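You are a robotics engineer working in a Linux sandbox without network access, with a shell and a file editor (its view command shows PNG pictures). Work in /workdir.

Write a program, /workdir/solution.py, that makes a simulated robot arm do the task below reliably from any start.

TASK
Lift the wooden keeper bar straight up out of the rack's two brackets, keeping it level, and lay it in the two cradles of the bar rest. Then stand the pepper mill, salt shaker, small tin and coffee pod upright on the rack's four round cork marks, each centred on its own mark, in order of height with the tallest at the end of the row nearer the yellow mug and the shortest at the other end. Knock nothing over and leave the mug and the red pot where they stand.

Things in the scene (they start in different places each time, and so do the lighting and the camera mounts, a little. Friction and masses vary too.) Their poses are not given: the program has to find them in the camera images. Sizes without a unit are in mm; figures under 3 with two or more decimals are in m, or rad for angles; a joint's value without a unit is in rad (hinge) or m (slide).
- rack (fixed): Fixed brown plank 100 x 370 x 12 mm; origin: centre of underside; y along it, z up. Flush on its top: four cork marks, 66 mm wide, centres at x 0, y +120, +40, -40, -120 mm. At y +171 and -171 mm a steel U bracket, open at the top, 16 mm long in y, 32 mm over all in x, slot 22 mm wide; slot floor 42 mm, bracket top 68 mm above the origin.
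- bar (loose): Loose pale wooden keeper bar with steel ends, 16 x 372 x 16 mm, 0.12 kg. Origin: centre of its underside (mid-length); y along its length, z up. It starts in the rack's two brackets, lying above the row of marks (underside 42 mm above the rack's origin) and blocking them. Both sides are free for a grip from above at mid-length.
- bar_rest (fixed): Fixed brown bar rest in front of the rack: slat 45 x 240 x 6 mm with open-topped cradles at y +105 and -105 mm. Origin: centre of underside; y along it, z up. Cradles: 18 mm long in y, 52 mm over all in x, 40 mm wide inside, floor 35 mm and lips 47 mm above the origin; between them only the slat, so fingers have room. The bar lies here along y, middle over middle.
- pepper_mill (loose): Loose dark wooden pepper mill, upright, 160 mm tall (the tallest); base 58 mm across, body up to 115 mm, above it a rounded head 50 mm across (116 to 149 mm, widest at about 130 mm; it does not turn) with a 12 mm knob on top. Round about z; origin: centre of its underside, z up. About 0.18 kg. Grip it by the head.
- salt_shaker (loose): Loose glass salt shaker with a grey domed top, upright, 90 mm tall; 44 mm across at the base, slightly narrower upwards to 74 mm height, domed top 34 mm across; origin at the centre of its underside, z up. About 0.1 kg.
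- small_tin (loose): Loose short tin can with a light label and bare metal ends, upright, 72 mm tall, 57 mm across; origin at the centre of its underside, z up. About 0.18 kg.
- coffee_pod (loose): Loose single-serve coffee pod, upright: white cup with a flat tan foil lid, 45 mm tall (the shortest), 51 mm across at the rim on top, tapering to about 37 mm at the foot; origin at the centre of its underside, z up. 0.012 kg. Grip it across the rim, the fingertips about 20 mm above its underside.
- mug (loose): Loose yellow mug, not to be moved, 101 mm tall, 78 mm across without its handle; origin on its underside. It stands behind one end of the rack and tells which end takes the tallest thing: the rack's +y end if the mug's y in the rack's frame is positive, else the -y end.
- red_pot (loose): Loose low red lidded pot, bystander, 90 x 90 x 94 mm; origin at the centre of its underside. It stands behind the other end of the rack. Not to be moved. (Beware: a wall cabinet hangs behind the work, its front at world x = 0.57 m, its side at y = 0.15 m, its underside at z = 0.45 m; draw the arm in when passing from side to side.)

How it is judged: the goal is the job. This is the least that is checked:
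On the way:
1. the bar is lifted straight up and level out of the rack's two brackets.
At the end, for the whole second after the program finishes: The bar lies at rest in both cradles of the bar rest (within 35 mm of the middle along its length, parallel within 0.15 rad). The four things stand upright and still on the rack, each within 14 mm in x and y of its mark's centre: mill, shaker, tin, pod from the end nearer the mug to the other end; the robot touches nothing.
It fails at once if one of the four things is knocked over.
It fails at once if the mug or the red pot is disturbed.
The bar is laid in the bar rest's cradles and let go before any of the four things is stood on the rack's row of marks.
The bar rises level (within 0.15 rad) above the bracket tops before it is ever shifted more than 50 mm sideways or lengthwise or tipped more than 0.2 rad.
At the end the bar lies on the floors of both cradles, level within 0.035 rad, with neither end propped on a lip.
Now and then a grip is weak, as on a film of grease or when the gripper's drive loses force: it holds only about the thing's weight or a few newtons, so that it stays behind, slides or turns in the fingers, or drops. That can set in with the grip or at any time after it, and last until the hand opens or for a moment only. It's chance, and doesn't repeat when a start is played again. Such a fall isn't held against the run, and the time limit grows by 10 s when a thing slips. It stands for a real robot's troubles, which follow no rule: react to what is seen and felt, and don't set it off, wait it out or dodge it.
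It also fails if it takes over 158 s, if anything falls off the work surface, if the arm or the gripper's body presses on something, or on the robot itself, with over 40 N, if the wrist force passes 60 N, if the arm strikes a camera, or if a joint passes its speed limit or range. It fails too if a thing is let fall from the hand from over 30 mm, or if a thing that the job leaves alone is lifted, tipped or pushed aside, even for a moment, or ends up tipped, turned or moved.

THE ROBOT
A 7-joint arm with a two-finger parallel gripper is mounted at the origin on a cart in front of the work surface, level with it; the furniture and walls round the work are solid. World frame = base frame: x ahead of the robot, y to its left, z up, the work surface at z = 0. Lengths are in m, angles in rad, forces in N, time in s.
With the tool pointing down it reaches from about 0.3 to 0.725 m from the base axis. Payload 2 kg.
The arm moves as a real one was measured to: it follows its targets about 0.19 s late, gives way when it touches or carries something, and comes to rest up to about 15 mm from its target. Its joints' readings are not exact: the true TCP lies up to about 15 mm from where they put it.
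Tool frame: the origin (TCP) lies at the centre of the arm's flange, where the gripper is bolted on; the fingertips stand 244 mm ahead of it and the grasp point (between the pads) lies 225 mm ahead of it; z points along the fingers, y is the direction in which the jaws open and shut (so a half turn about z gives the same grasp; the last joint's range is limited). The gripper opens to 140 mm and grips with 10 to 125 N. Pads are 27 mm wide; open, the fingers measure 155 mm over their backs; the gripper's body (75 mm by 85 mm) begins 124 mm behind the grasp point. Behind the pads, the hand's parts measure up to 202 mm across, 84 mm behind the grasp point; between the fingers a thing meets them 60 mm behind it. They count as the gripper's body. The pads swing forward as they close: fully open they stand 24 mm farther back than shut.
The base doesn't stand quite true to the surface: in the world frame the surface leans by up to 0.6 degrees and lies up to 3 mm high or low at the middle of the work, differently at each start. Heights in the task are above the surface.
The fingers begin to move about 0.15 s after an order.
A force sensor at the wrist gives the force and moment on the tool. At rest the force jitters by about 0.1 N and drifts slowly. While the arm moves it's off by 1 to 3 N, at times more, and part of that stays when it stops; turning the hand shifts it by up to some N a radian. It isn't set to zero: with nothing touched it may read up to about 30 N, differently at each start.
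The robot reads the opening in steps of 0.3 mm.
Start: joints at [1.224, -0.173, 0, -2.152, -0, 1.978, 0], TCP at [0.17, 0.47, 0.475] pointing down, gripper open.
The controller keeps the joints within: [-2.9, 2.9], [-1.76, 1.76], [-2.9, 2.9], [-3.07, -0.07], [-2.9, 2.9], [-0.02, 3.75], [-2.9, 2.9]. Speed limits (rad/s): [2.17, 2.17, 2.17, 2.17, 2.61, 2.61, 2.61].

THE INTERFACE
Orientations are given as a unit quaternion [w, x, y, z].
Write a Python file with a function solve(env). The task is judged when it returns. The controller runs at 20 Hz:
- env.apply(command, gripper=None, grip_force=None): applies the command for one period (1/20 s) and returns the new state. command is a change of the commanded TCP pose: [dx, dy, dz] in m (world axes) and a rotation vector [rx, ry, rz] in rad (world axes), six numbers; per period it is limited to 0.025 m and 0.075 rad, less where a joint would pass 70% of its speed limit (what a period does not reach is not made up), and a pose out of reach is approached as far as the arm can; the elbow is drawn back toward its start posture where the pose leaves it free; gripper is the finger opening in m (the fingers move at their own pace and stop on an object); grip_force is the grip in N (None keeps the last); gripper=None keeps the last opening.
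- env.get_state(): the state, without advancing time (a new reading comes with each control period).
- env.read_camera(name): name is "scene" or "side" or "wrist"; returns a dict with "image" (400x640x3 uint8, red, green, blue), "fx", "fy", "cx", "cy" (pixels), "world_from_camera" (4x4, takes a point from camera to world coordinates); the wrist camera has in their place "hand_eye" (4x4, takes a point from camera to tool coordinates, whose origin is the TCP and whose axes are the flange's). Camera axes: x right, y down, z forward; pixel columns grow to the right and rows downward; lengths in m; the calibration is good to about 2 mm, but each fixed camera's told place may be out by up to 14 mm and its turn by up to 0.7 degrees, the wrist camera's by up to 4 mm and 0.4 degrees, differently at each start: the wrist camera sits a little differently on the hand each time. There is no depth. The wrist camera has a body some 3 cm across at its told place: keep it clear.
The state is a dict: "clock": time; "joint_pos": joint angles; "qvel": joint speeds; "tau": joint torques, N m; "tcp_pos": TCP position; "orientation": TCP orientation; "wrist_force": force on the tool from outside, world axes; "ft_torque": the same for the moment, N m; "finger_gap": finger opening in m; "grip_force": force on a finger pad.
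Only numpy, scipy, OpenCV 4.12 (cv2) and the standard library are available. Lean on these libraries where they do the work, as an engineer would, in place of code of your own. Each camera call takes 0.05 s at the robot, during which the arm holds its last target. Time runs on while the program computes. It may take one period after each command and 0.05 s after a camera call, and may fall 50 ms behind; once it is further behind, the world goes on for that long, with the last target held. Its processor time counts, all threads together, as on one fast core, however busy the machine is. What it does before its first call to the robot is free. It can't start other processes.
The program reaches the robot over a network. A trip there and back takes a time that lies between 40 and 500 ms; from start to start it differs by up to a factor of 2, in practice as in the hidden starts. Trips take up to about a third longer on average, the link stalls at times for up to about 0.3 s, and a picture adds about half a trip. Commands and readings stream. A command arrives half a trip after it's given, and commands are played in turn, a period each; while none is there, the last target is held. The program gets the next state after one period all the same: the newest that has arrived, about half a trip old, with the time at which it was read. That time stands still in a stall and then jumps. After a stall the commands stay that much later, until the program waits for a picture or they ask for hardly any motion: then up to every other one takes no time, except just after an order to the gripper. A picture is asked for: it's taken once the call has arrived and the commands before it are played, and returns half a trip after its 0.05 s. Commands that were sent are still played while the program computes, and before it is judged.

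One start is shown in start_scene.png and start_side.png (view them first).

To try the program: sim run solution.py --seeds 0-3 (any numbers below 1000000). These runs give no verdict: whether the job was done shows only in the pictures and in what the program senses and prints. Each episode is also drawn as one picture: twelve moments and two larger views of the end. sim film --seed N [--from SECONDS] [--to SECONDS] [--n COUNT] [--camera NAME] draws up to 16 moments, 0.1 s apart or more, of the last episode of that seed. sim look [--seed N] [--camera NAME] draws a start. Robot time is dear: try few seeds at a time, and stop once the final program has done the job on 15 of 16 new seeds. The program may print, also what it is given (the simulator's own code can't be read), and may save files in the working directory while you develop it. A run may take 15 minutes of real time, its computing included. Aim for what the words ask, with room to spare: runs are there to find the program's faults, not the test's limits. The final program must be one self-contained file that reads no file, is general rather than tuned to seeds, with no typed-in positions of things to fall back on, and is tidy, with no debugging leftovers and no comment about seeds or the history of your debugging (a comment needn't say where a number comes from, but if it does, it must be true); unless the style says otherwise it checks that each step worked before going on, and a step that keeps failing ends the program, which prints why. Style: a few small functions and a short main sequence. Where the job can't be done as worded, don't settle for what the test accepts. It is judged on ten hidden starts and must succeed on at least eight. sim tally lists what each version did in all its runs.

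View /workdir/start_scene.png

View /workdir/start_side.png

```bash
cd /workdir; ls -la; sim --help; sim run --help; sim look --help; sim film --help; nproc; python3 -V; python3 -c "import scipy,numpy;print(scipy.__version__,numpy.__version__)"; pip list 2>/dev/null
```

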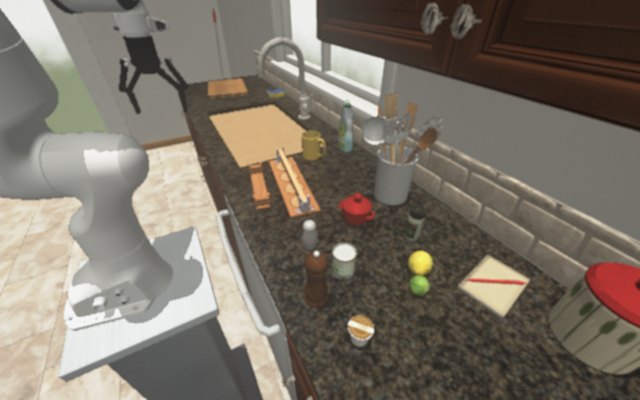

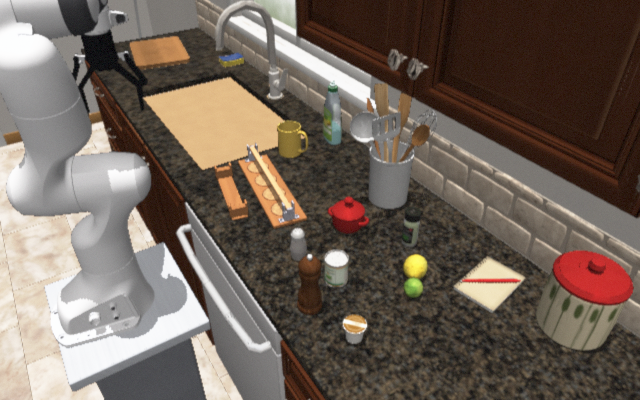

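```text
total 804
drwxr-xr-x  3 agent agent   4096 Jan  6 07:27 .
drwxr-xr-x 23 root  root    4096 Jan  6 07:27 ..
drwxr-xr-x  2 agent agent   4096 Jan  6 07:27 pics
-rw-r--r--  1 agent agent 356115 Jan  1  1970 start_scene.png
-rw-r--r--  1 agent agent 452438 Jan  1  1970 start_side.png
usage: sim [-h] {run,look,film,tally} ...

positional arguments:
  {run,look,film,tally}

options:
  -h, --help            show this help message and exit
usage: sim run [-h] [--seeds SEEDS] [--film] program

positional arguments:
  program

options:
  -h, --help     show this help message and exit
  --seeds SEEDS
  --film
usage: sim look [-h] [--seed SEED] [--camera CAMERA]

options:
  -h, --help       show this help message and exit
  --seed SEED
  --camera CAMERA
usage: sim film [-h] [--seed SEED] [--from START] [--to STOP] [--n N]
                [--camera CAMERA]

options:
  -h, --help       show this help message and exit
  --seed SEED
  --from START
  --to STOP
  --n N
  --camera CAMERA
4
Python 3.13.15
1.16.1 2.3.5
```

```bash
cd /workdir; for s in 0 1 2 3 4 5; do sim look --seed $s --camera side; done; sim look --seed 0 --camera wrist; sim look --seed 0; ls pics; sim tally
```

```text
picture: /workdir/pics/look_1.png
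picture: /workdir/pics/look_2.png
picture: /workdir/pics/look_3.png
picture: /workdir/pics/look_4.png
picture: /workdir/pics/look_5.png
picture: /workdir/pics/look_6.png
picture: /workdir/pics/look_7.png
picture: /workdir/pics/look_8.png
look_1.png
look_2.png
look_3.png
look_4.png
look_5.png
look_6.png
look_7.png
look_8.png
no runs yet
```

```bash
cd /workdir; python3 -c "
import cv2,numpy as np
I=[cv2.imread(f'pics/look_{i}.png') for i in range(1,9)]
print([i.shape for i in I])
cv2.imwrite('m.png',np.vstack([np.hstack(I[i:i+2]) for i in range(0,8,2)]))"
```

View /workdir/m.png

```text
[(400, 640, 3), (400, 640, 3), (400, 640, 3), (400, 640, 3), (400, 640, 3), (400, 640, 3), (400, 640, 3), (400, 640, 3)]
```

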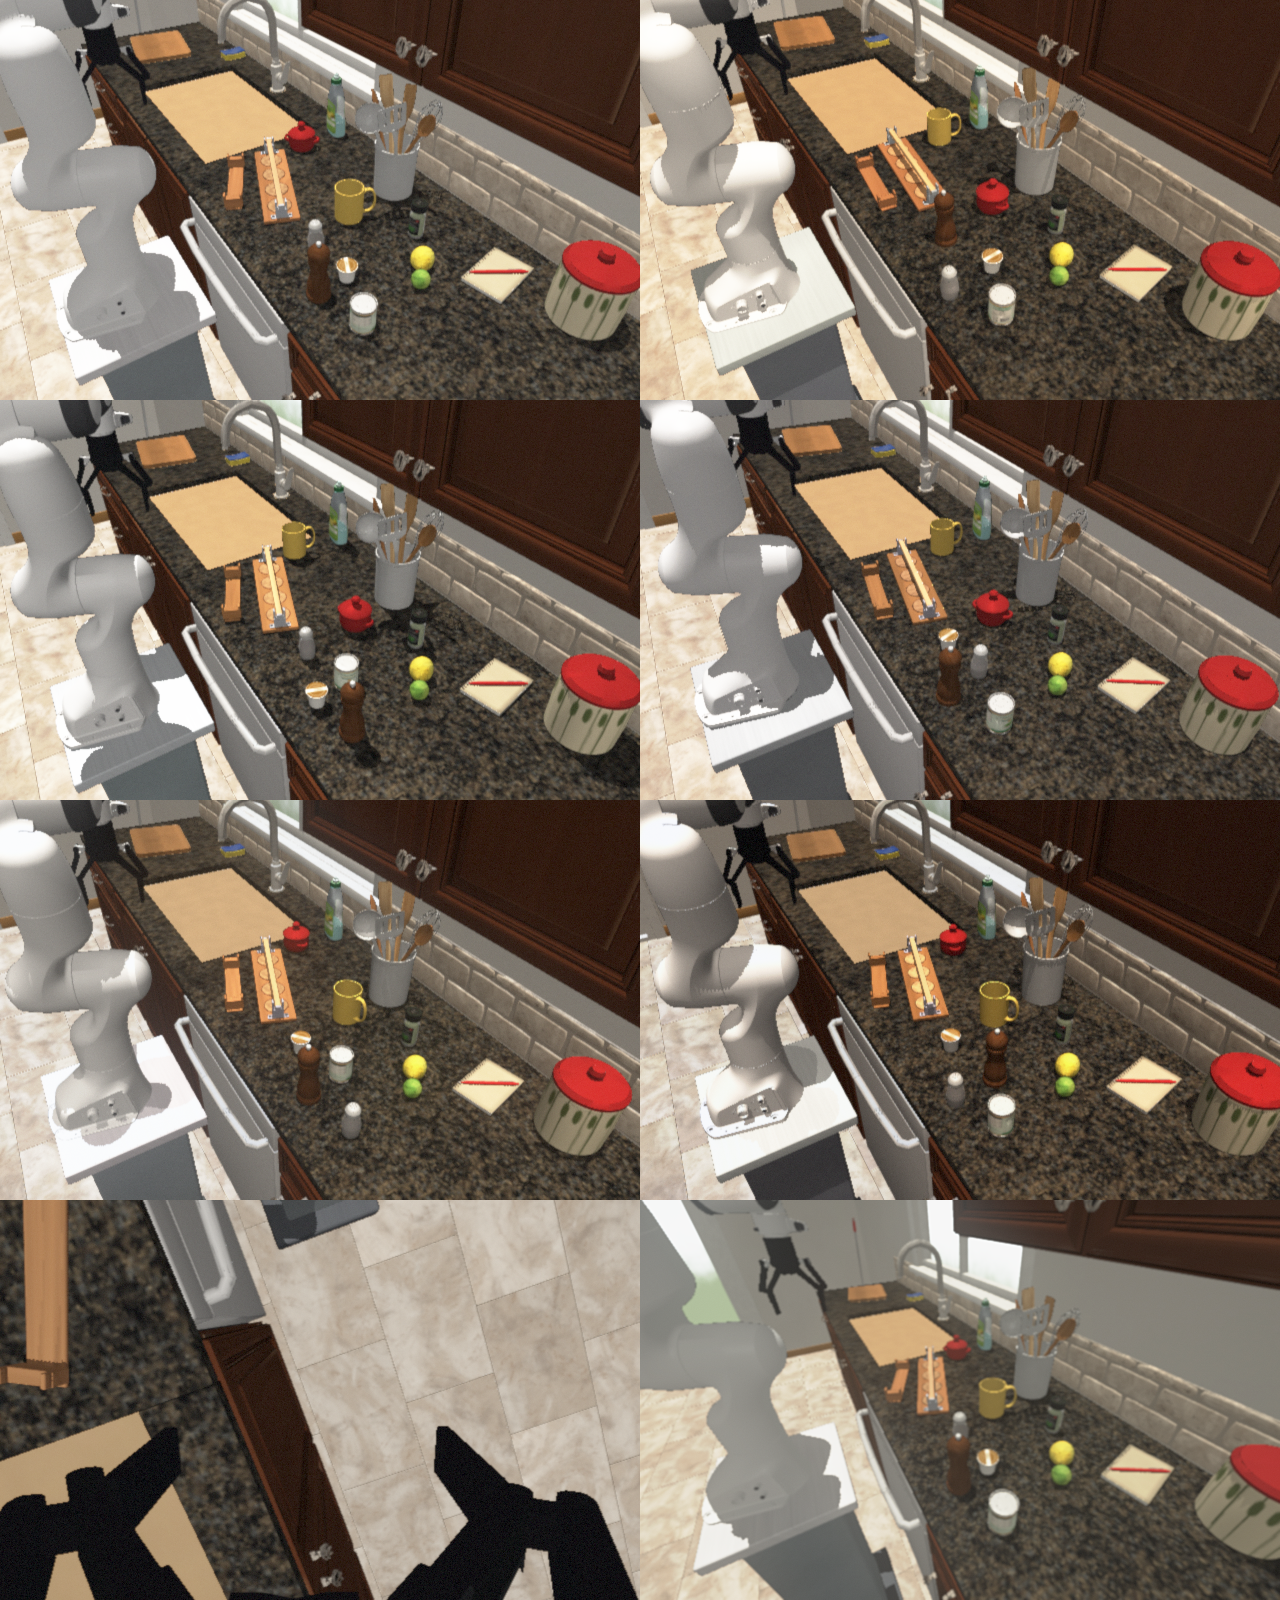

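```bash
cd /workdir; mkdir -p d; cat > probe.py <<'E'
import numpy as np, pickle
def solve(env):
    np.set_printoptions(precision=4,suppress=True)
    print(env.get_state())
    out={}
    for n in ['scene','side','wrist']:
        c=env.read_camera(n); out[n]=c
        print(n,{k:v for k,v in c.items() if k!='image'}, env.get_state()['clock'])
    pickle.dump(out,open('/workdir/d/probe.pkl','wb'))
    for i in range(30):
        s=env.apply([0.005*(i<10),0,0,0,0,0],gripper=0.0 if i>5 else None)
        print(s['clock'],s['tcp_pos'],s['finger_gap'],s['wrist_force'],s['grip_force'])
E
sim run probe.py --seeds 0
```

```text
seed 0: ran (3.35 s)
  peaks (forces smoothed over 0.04 s; joint_speed as a share of its limit): {'wrist_N': 0.85, 'joint_speed': 0.06}
  printed:
    {'clock': 0.0, 'joint_pos': array([ 1.224 , -0.1742, -0.0003, -2.151 , -0.    ,  1.9786,  0.    ]), 'qvel': array([-0.0023, -0.0012, -0.0019, -0.0001,  0.0012,  0.0039,  0.0002]), 'tau': array([ -0.0381, -25.3546,  -0.1996,  23.6462,   0.6511,   2.4632,
            -0.0394]), 'tcp_pos': array([0.1701, 0.4702, 0.4759]), 'orientation': array([-0.0005,  0.8186,  0.5744,  0.0007]), 'wrist_force': array([  7.2818,  13.9714, -23.4005]), 'ft_torque': array([ 0.3479, -0.4484, -0.1612]), 'grip_force': 0.0, 'finger_gap': 0.139988}
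    scene {'fx': 277.0306879898035, 'fy': 277.0306879898035, 'cx': 318.96175324686425, 'cy': 200.90368106922992, 'world_from_camera': array([[ 0.8732, -0.3076,  0.3779,  0.1828],
           [-0.486 , -0.4939,  0.721 , -0.6164],
           [-0.0352, -0.8133, -0.5808,  0.552 ],
           [ 0.    ,  0.    ,  0.    ,  1.    ]])} 0.1083
    side {'fx': 491.07339649672923, 'fy': 491.07339649672923, 'cx': 315.38392739775475, 'cy': 203.0301874401225, 'world_from_camera': array([[ 0.8441, -0.3426,  0.4124, -0.0366],
           [-0.5353, -0.4969,  0.683 , -0.9008],
           [-0.029 , -0.7973, -0.6029,  0.8454],
           [ 0.    ,  0.    ,  0.    ,  1.    ]])} 0.25
    wrist {'fx': 383.91240403358404, 'fy': 383.91240403358404, 'cx': 319.1624951665114, 'cy': 193.24329783942272, 'hand_eye': array([[ 0.0005,  0.9739,  0.227 , -0.0768],
           [-1.    ,  0.0002,  0.0014, -0.0095],
           [ 0.0013, -0.227 ,  0.9739,  0.0204],
           [ 0.    ,  0.    ,  0.    ,  1.    ]])} 0.4417
    0.4917 [0.1701 0.4702 0.4759] 0.139988 [  7.1941  14.0064 -23.5099] 0.0
    0.55 [0.1701 0.4702 0.4759] 0.139988 [  7.1951  13.7004 -23.5295] 0.0
    0.5917 [0.1701 0.4702 0.4759] 0.139988 [  6.9131  14.1625 -23.5913] 0.0
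    0.65 [0.1706 0.4701 0.4759] 0.139988 [  6.6509  14.4634 -23.1598] 0.0
    0.7 [0.1718 0.4696 0.4759] 0.139988 [  5.8208  14.1964 -23.4746] 0.0
    0.7167 [0.1724 0.4694 0.4759] 0.139988 [  5.9237  14.0041 -23.5608] 0.0
    0.8 [0.1772 0.4677 0.4758] 0.139988 [  5.9753  14.5233 -23.8544] 0.0
    0.8417 [0.1806 0.4668 0.4759] 0.139988 [  6.583   13.5066 -23.3642] 0.0
    0.8917 [0.1852 0.4658 0.476 ] 0.139988 [  6.8292  13.2514 -24.3767] 0.0
    0.9333 [0.189 0.465 0.476] 0.139988 [  7.0706  13.5556 -24.6789] 0.0
    1.0 [0.195  0.4642 0.4762] 0.139988 [  7.495   14.1763 -24.2174] 0.0
    1.05 [0.1997 0.4639 0.4763] 0.130192 [  7.094   14.1676 -23.6078] 0.0
    1.1 [0.2044 0.4636 0.4763] 0.11755199999999999 [  7.1945  13.9467 -24.0644] 0.0
    1.15 [0.2091 0.4636 0.4763] 0.10522799999999999 [  8.0905  14.0889 -23.8754] 0.0
    1.2 [0.2133 0.4636 0.4762] 0.09258799999999999 [  8.788   14.9102 -24.0329] 0.0
    1.25 [0.2164 0.4638 0.476 ] 0.080264 [  7.898   13.8919 -23.645 ] 0.0
    1.3 [0.2184 0.4641 0.4756] 0.06762399999999999 [  7.3397  13.6857 -23.4425] 0.0
    1.35 [0.2193 0.4646 0.4753] 0.055299999999999995 [  7.5099  14.0368 -23.81  ] 0.0
    1.4 [0.2196 0.465  0.475 ] 0.04266 [  7.0191  14.7685 -23.8751] 0.0
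    1.45 [0.2197 0.4653 0.4749] 0.030019999999999998 [  7.3069  14.0023 -23.528 ] 0.0
    1.5 [0.2197 0.4655 0.4748] 0.017696 [  6.9953  14.3751 -23.6338] 0.0
    1.55 [0.2198 0.4655 0.4748] 0.005056 [  7.2611  14.154  -23.5355] 0.0
    1.6 [0.2198 0.4655 0.4749] 0.000316 [  7.2108  14.4695 -23.6697] 0.0
    1.65 [0.2198 0.4656 0.475 ] 0.0 [  7.2497  14.5541 -23.3752] 0.0
    1.7 [0.2198 0.4656 0.475 ] 0.0 [  7.4203  14.1158 -23.6168] 0.0
    1.7417 [0.2198 0.4656 0.4751] 0.0 [  7.2214  14.294  -23.2934] 0.0
    1.7917 [0.2198 0.4656 0.4751] 0.0 [  7.2581  14.4221 -23.7087] 0.0
    1.85 [0.2198 0.4656 0.4751] 0.0 [  7.5303  14.5471 -23.688 ] 0.0
    1.9 [0.2198 0.4656 0.4751] 0.0 [  7.4517  14.4183 -23.6461] 0.0
    1.95 [0.2198 0.4656 0.4751] 0.0 [  7.5889  14.3009 -23.5708] 0.0
seed 0 drawn, picture: /workdir/pics/film_1_0.png
1 run
```

```bash
cd /workdir; cat > t.py <<'E'
import pickle,numpy as np,cv2
c=pickle.load(open('d/probe.pkl','rb'))['side']
K=np.array([[c['fx'],0,c['cx']],[0,c['fy'],c['cy']],[0,0,1]]);T=np.linalg.inv(c['world_from_camera'])
# top view: columns = -y, rows = -x
A=np.array([[0,-.002,0.95],[-.002,0,0.7],[0,0,1]])
H=K@T[:3][:,[0,1,3]]@A
o=[]
for i in range(1,7):
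    im=cv2.imread(f'pics/look_{i}.png')
    w=cv2.warpPerspective(im,H,(620,380),flags=cv2.WARP_INVERSE_MAP|cv2.INTER_LINEAR)
    for x in np.arange(.2,.95,.1):
        r=int((0.95-x)/.002); cv2.line(w,(0,r),(620,r),(0,255,0),1); cv2.putText(w,'%.1f'%x,(0,r),0,.4,(0,255,255))
    for y in np.arange(-.5,.7,.1):
        r=int((0.7-y)/.002); cv2.line(w,(r,0),(r,400),(0,255,0),1); cv2.putText(w,'%.1f'%y,(r,10),0,.4,(0,255,255))
    o.append(w)
cv2.imwrite('m.png',np.vstack([np.hstack(o[i:i+2]) for i in range(0,6,2)]))
E
python3 t.py
```

View /workdir/m.png

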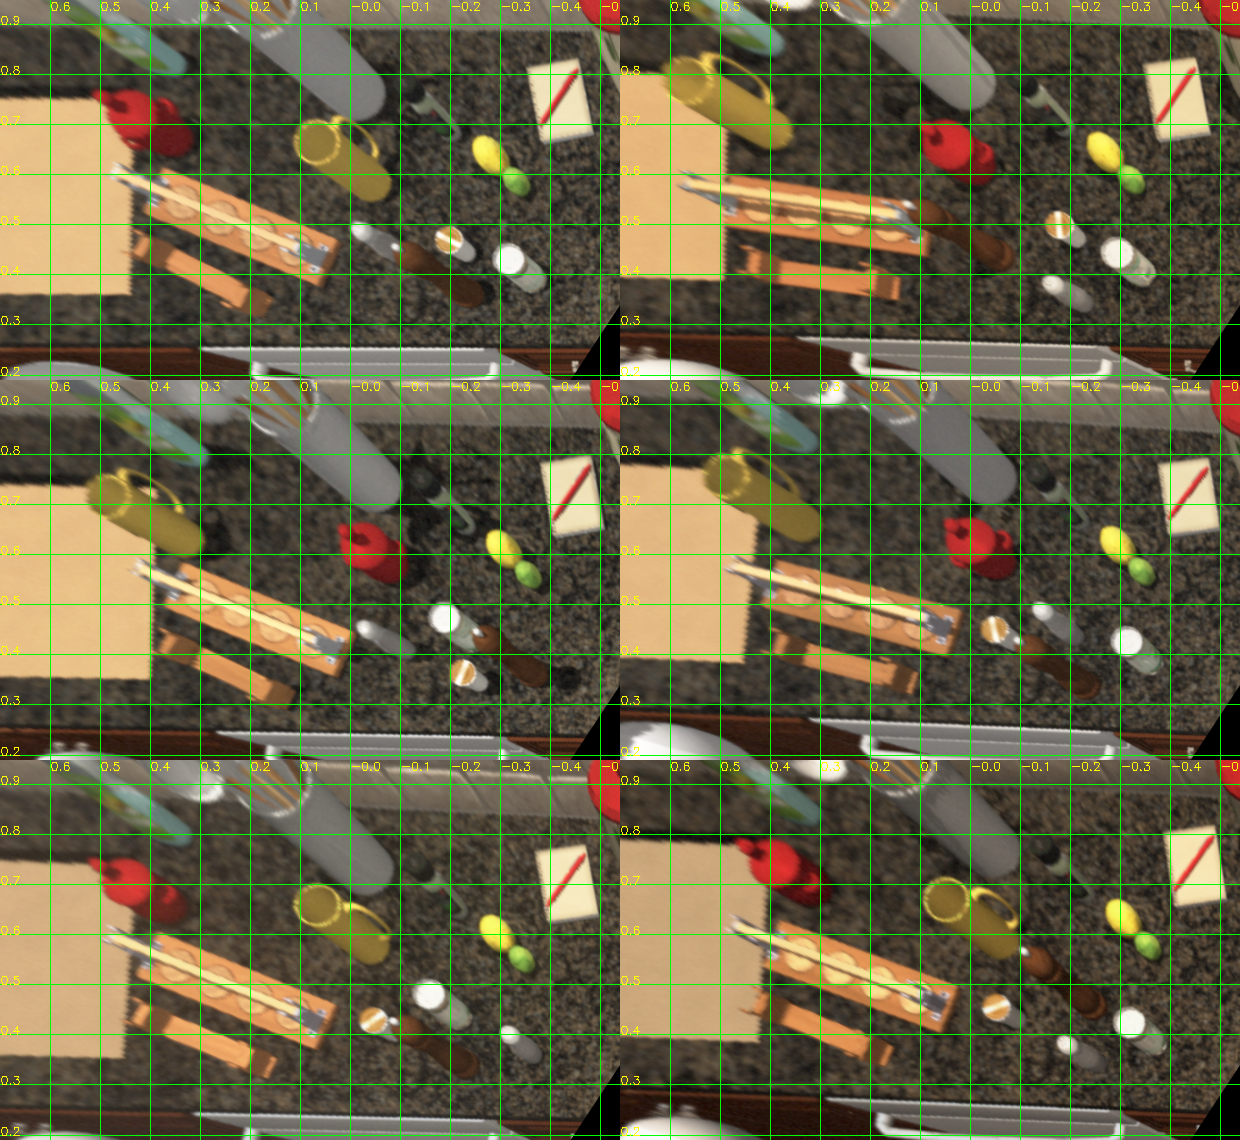

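```bash
cd /workdir; cat > probe.py <<'E'
import numpy as np, pickle, time
from scipy.spatial.transform import Rotation as Ro
def down(yaw): return Ro.from_euler('z',yaw)*Ro.from_euler('x',np.pi)
def solve(env):
    np.set_printoptions(precision=4,suppress=True)
    s=env.get_state()
    rot=lambda s:Ro.from_quat(s['orientation'],scalar_first=True)
    C={'p':s['tcp_pos'].copy(),'R':rot(s)}
    log=[];pics=[]
    def step(d,g=None):
        s=env.apply(d,gripper=g); C['p']=C['p']+d[:3]; C['R']=Ro.from_rotvec(d[3:])*C['R']
        log.append((s,C['p'],C['R'].as_quat())); return s
    def move(p,R,v=0.3,g=None,hold=14):
        dp=np.array(p)-C['p']; dr=(R*C['R'].inv()).as_rotvec()
        T=max(np.linalg.norm(dp)/v,np.linalg.norm(dr)/0.9)*1.5+0.2
        n=int(T*20)+1; u=np.linspace(0,1,n+1); u=np.diff(3*u**2-2*u**3)
        for k in u: step(np.r_[dp,dr]*k,g)
        for i in range(hold): s=step(np.zeros(6),g)
        return s
    def go(p,yaw,g=None,corr=0):
        p=np.array(p);R=down(yaw)
        s=move(p,R,g=g)
        for i in range(corr+1):
            e=p-s['tcp_pos'];er=(R*rot(s).inv()).as_rotvec()
            print(round(s['clock'],2),p,yaw,e,er,s['wrist_force'])
            if i<corr: s=move(C['p']+e,Ro.from_rotvec(er)*C['R'])
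        c=env.read_camera('wrist'); s=step(np.zeros(6)); c['state']=s; pics.append(c)
    fixed={n:env.read_camera(n) for n in ['scene','side']}
    go([.47,.27,.50],-.25,corr=2)
    go([.47,.22,.40],-.25)
    go([.46,.22,.40],-.25+np.pi/2,g=.06,corr=2)
    go([.46,.22,.50],-.25+np.pi/2,g=.0)
    go([.44,-.05,.48],0,g=.14)
    go([.44,-.2,.48],0,corr=2)
    go([.44,-.2,.56],0)
    go([.42,-.32,.45],0,g=.09)
    go([.42,-.1,.45],-np.pi/2,g=.09)
    go([.42,-.25,.45],-np.pi/2,g=.09)
    k=int(abs(pics[0]['cx']*1000))%100000
    pickle.dump((fixed,pics,log),open(f'/workdir/d/s_{k}.pkl','wb'));print(k)
E
sim run probe.py --seeds 0-2
```

```text
seed 0: ran (33.38 s)
  peaks (forces smoothed over 0.04 s; joint_speed as a share of its limit): {'wrist_N': 1.58, 'joint_speed': 0.38}
  printed:
    3.65 [0.47 0.27 0.5 ] -0.25 [0.0012 0.0026 0.0023] [-0.0078  0.0174 -0.017 ] [  9.2681  10.9814 -23.4755]
    4.59 [0.47 0.27 0.5 ] -0.25 [-0.0001  0.0004  0.    ] [ 0.0059  0.0035 -0.0005] [  9.963   10.7859 -23.9227]
    5.55 [0.47 0.27 0.5 ] -0.25 [ 0.      0.0001 -0.0001] [0.0051 0.003  0.0009] [  9.6227  10.4359 -23.2379]
    7.3 [0.47 0.22 0.4 ] -0.25 [-0.0028 -0.001   0.0014] [ 0.0135 -0.0133  0.0095] [  9.6167  10.9264 -23.8146]
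    11.06 [0.46 0.22 0.4 ] 1.3207963267948966 [-0.0062 -0.0027  0.0015] [ 0.0146 -0.0142  0.0102] [  7.0793  13.9813 -23.4063]
    12.0 [0.46 0.22 0.4 ] 1.3207963267948966 [ 0.0001  0.0002 -0.0003] [ 0.0055  0.0028 -0.0023] [  7.1846  14.1076 -23.6823]
    12.95 [0.46 0.22 0.4 ] 1.3207963267948966 [ 0.0002  0.0002 -0.0001] [ 0.0034  0.0019 -0.0013] [  7.0427  14.2276 -23.7167]
    14.58 [0.46 0.22 0.5 ] 1.3207963267948966 [-0.0013  0.0002  0.0005] [-0.0052  0.0187  0.0003] [  6.8661  14.2421 -23.6305]
    17.95 [ 0.44 -0.05  0.48] 0 [-0.0063  0.0009  0.0002] [-0.0114 -0.0207 -0.0146] [  9.2728  11.8906 -23.931 ]
    19.9 [ 0.44 -0.2   0.48] 0 [ 0.0024 -0.0034  0.0011] [-0.0067 -0.0065  0.009 ] [  9.3194  11.6833 -23.3579]
    20.84 [ 0.44 -0.2   0.48] 0 [ 0.0009  0.0003 -0.0004] [ 0.0083 -0.0057 -0.0015] [ 10.01    11.4307 -23.4969]
    21.79 [ 0.44 -0.2   0.48] 0 [ 0.0002  0.0002 -0.0001] [ 0.0093 -0.004  -0.002 ] [  9.7199  12.0594 -23.5244]
    23.33 [ 0.44 -0.2   0.56] 0 [-0.002   0.0001  0.0009] [0.0226 0.0102 0.0001] [  9.5856  11.7347 -23.5986]
    25.48 [ 0.42 -0.32  0.45] 0 [-0.0011 -0.0012  0.0015] [ 0.0065 -0.0231  0.0051] [  9.9177  11.7072 -23.6598]
    29.43 [ 0.42 -0.1   0.45] -1.5707963267948966 [-0.0059  0.0028  0.0009] [ 0.0013 -0.0224 -0.0181] [  7.0954   7.883  -23.499 ]
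    31.48 [ 0.42 -0.25  0.45] -1.5707963267948966 [ 0.0026 -0.0021  0.0017] [-0.0157 -0.0008  0.0138] [  7.063    7.9791 -23.456 ]
    19162
seed 1: ran (32.71 s)
  peaks (forces smoothed over 0.04 s; joint_speed as a share of its limit): {'wrist_N': 1.58, 'joint_speed': 0.38}
  printed:
    3.69 [0.47 0.27 0.5 ] -0.25 [0.0012 0.0026 0.0023] [-0.0077  0.0174 -0.017 ] [ -0.6204 -12.7811  -6.218 ]
    4.63 [0.47 0.27 0.5 ] -0.25 [-0.0001  0.0004  0.    ] [ 0.006   0.0035 -0.0005] [ -0.5225 -12.7205  -6.3891]
    5.59 [0.47 0.27 0.5 ] -0.25 [ 0.      0.0001 -0.0001] [0.005  0.003  0.0009] [ -0.6216 -12.6011  -5.9012]
    7.33 [0.47 0.22 0.4 ] -0.25 [-0.0028 -0.001   0.0013] [ 0.0133 -0.0133  0.0097] [ -0.563  -12.8907  -5.939 ]
    11.11 [0.46 0.22 0.4 ] 1.3207963267948966 [-0.0062 -0.0026  0.0015] [ 0.0146 -0.0143  0.0103] [  2.797  -12.8347  -6.0163]
    12.06 [0.46 0.22 0.4 ] 1.3207963267948966 [ 0.0001  0.0002 -0.0003] [ 0.0055  0.0028 -0.0023] [  2.4095 -13.2391  -6.0701]
    13.01 [0.46 0.22 0.4 ] 1.3207963267948966 [ 0.0002  0.0002 -0.0001] [ 0.0036  0.002  -0.0014] [  2.1623 -13.2164  -5.8769]
    14.65 [0.46 0.22 0.5 ] 1.3207963267948966 [-0.0014  0.0002  0.0006] [-0.005   0.0186  0.0003] [  2.1466 -13.2086  -6.119 ]
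    18.02 [ 0.44 -0.05  0.48] 0 [-0.0063  0.0009  0.0001] [-0.0116 -0.0206 -0.0146] [ -0.1541 -12.7984  -6.1176]
    19.99 [ 0.44 -0.2   0.48] 0 [ 0.0024 -0.0034  0.001 ] [-0.0063 -0.0065  0.009 ] [ -0.459  -13.5801  -6.231 ]
    20.94 [ 0.44 -0.2   0.48] 0 [ 0.0009  0.0003 -0.0004] [ 0.0086 -0.0059 -0.0016] [ -0.2405 -13.6169  -6.0281]
    21.89 [ 0.44 -0.2   0.48] 0 [ 0.0002  0.0002 -0.0001] [ 0.0086 -0.0037 -0.0019] [ -0.1974 -13.4061  -5.9481]
    23.42 [ 0.44 -0.2   0.56] 0 [-0.002   0.0001  0.0009] [0.0227 0.01   0.0004] [ -0.2643 -12.9695  -5.7516]
    25.39 [ 0.42 -0.32  0.45] 0 [-0.0014 -0.0015  0.0006] [ 0.0068 -0.0226  0.005 ] [ -0.2709 -12.9285  -5.8504]
    29.16 [ 0.42 -0.1   0.45] -1.5707963267948966 [-0.0057  0.003   0.0008] [-0.0007 -0.0212 -0.0167] [-0.3597 -9.8859 -6.4096]
    31.11 [ 0.42 -0.25  0.45] -1.5707963267948966 [ 0.0024 -0.0023  0.0015] [-0.0155 -0.0005  0.0135] [ -0.5789 -10.203   -6.2026]
    19162
seed 2: ran (33.21 s)
  peaks (forces smoothed over 0.04 s; joint_speed as a share of its limit): {'wrist_N': 1.93, 'joint_speed': 0.38}
  printed:
    3.74 [0.47 0.27 0.5 ] -0.25 [0.0012 0.0026 0.0023] [-0.0077  0.0175 -0.017 ] [ -1.0583  -5.9576 -19.886 ]
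    4.7 [0.47 0.27 0.5 ] -0.25 [-0.0001  0.0005  0.0001] [ 0.0061  0.0035 -0.0005] [ -1.1545  -5.5096 -19.425 ]
    5.66 [0.47 0.27 0.5 ] -0.25 [ 0.0001  0.0001 -0.0001] [0.0049 0.0029 0.0008] [ -1.2401  -5.4225 -19.5524]
    7.46 [0.47 0.22 0.4 ] -0.25 [-0.0028 -0.001   0.0014] [ 0.0133 -0.0134  0.0095] [ -1.7333  -5.226  -19.8122]
    11.2 [0.46 0.22 0.4 ] 1.3207963267948966 [-0.0062 -0.0027  0.0015] [ 0.0144 -0.0143  0.0104] [ -0.2233  -5.2073 -19.9484]
    12.15 [0.46 0.22 0.4 ] 1.3207963267948966 [ 0.0001  0.0002 -0.0004] [ 0.0053  0.0027 -0.0024] [ -0.1007  -5.0957 -19.8619]
    13.1 [0.46 0.22 0.4 ] 1.3207963267948966 [ 0.0002  0.0003 -0.0001] [ 0.0039  0.0022 -0.0015] [ -0.3048  -5.3253 -19.7807]
    14.79 [0.46 0.22 0.5 ] 1.3207963267948966 [-0.0013  0.0002  0.0005] [-0.0047  0.019   0.0002] [ -0.49    -5.3456 -20.0412]
    18.13 [ 0.44 -0.05  0.48] 0 [-0.0063  0.0009  0.0002] [-0.0122 -0.0206 -0.0147] [ -1.345   -5.389  -20.0414]
    20.15 [ 0.44 -0.2   0.48] 0 [ 0.0025 -0.003   0.0013] [-0.0081 -0.0063  0.0088] [ -1.1865  -5.5298 -20.7238]
    21.1 [ 0.44 -0.2   0.48] 0 [ 0.0007 -0.0001 -0.0006] [ 0.008  -0.005  -0.0008] [ -1.0774  -5.0887 -20.2608]
    22.03 [ 0.44 -0.2   0.48] 0 [ 0.0002  0.0002 -0.    ] [ 0.0111 -0.0049 -0.0025] [ -1.1091  -5.7    -20.1261]
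    23.7 [ 0.44 -0.2   0.56] 0 [-0.002   0.      0.0009] [0.0228 0.01   0.0012] [ -1.5558  -5.7256 -19.7034]
    25.67 [ 0.42 -0.32  0.45] 0 [-0.0014 -0.0014  0.001 ] [ 0.0067 -0.0228  0.0048] [ -1.3923  -5.5647 -20.0871]
    29.48 [ 0.42 -0.1   0.45] -1.5707963267948966 [-0.0057  0.003   0.0008] [-0.0007 -0.0218 -0.0169] [ -1.9897  -5.2646 -19.7839]
    31.44 [ 0.42 -0.25  0.45] -1.5707963267948966 [ 0.0015 -0.0052  0.001 ] [-0.0143  0.      0.0112] [ -1.6817  -4.7147 -20.1466]
    19162
seed 0 drawn, picture: /workdir/pics/film_4_0.png
seed 1 drawn, picture: /workdir/pics/film_4_1.png
seed 2 drawn, picture: /workdir/pics/film_4_2.png
3 run
```

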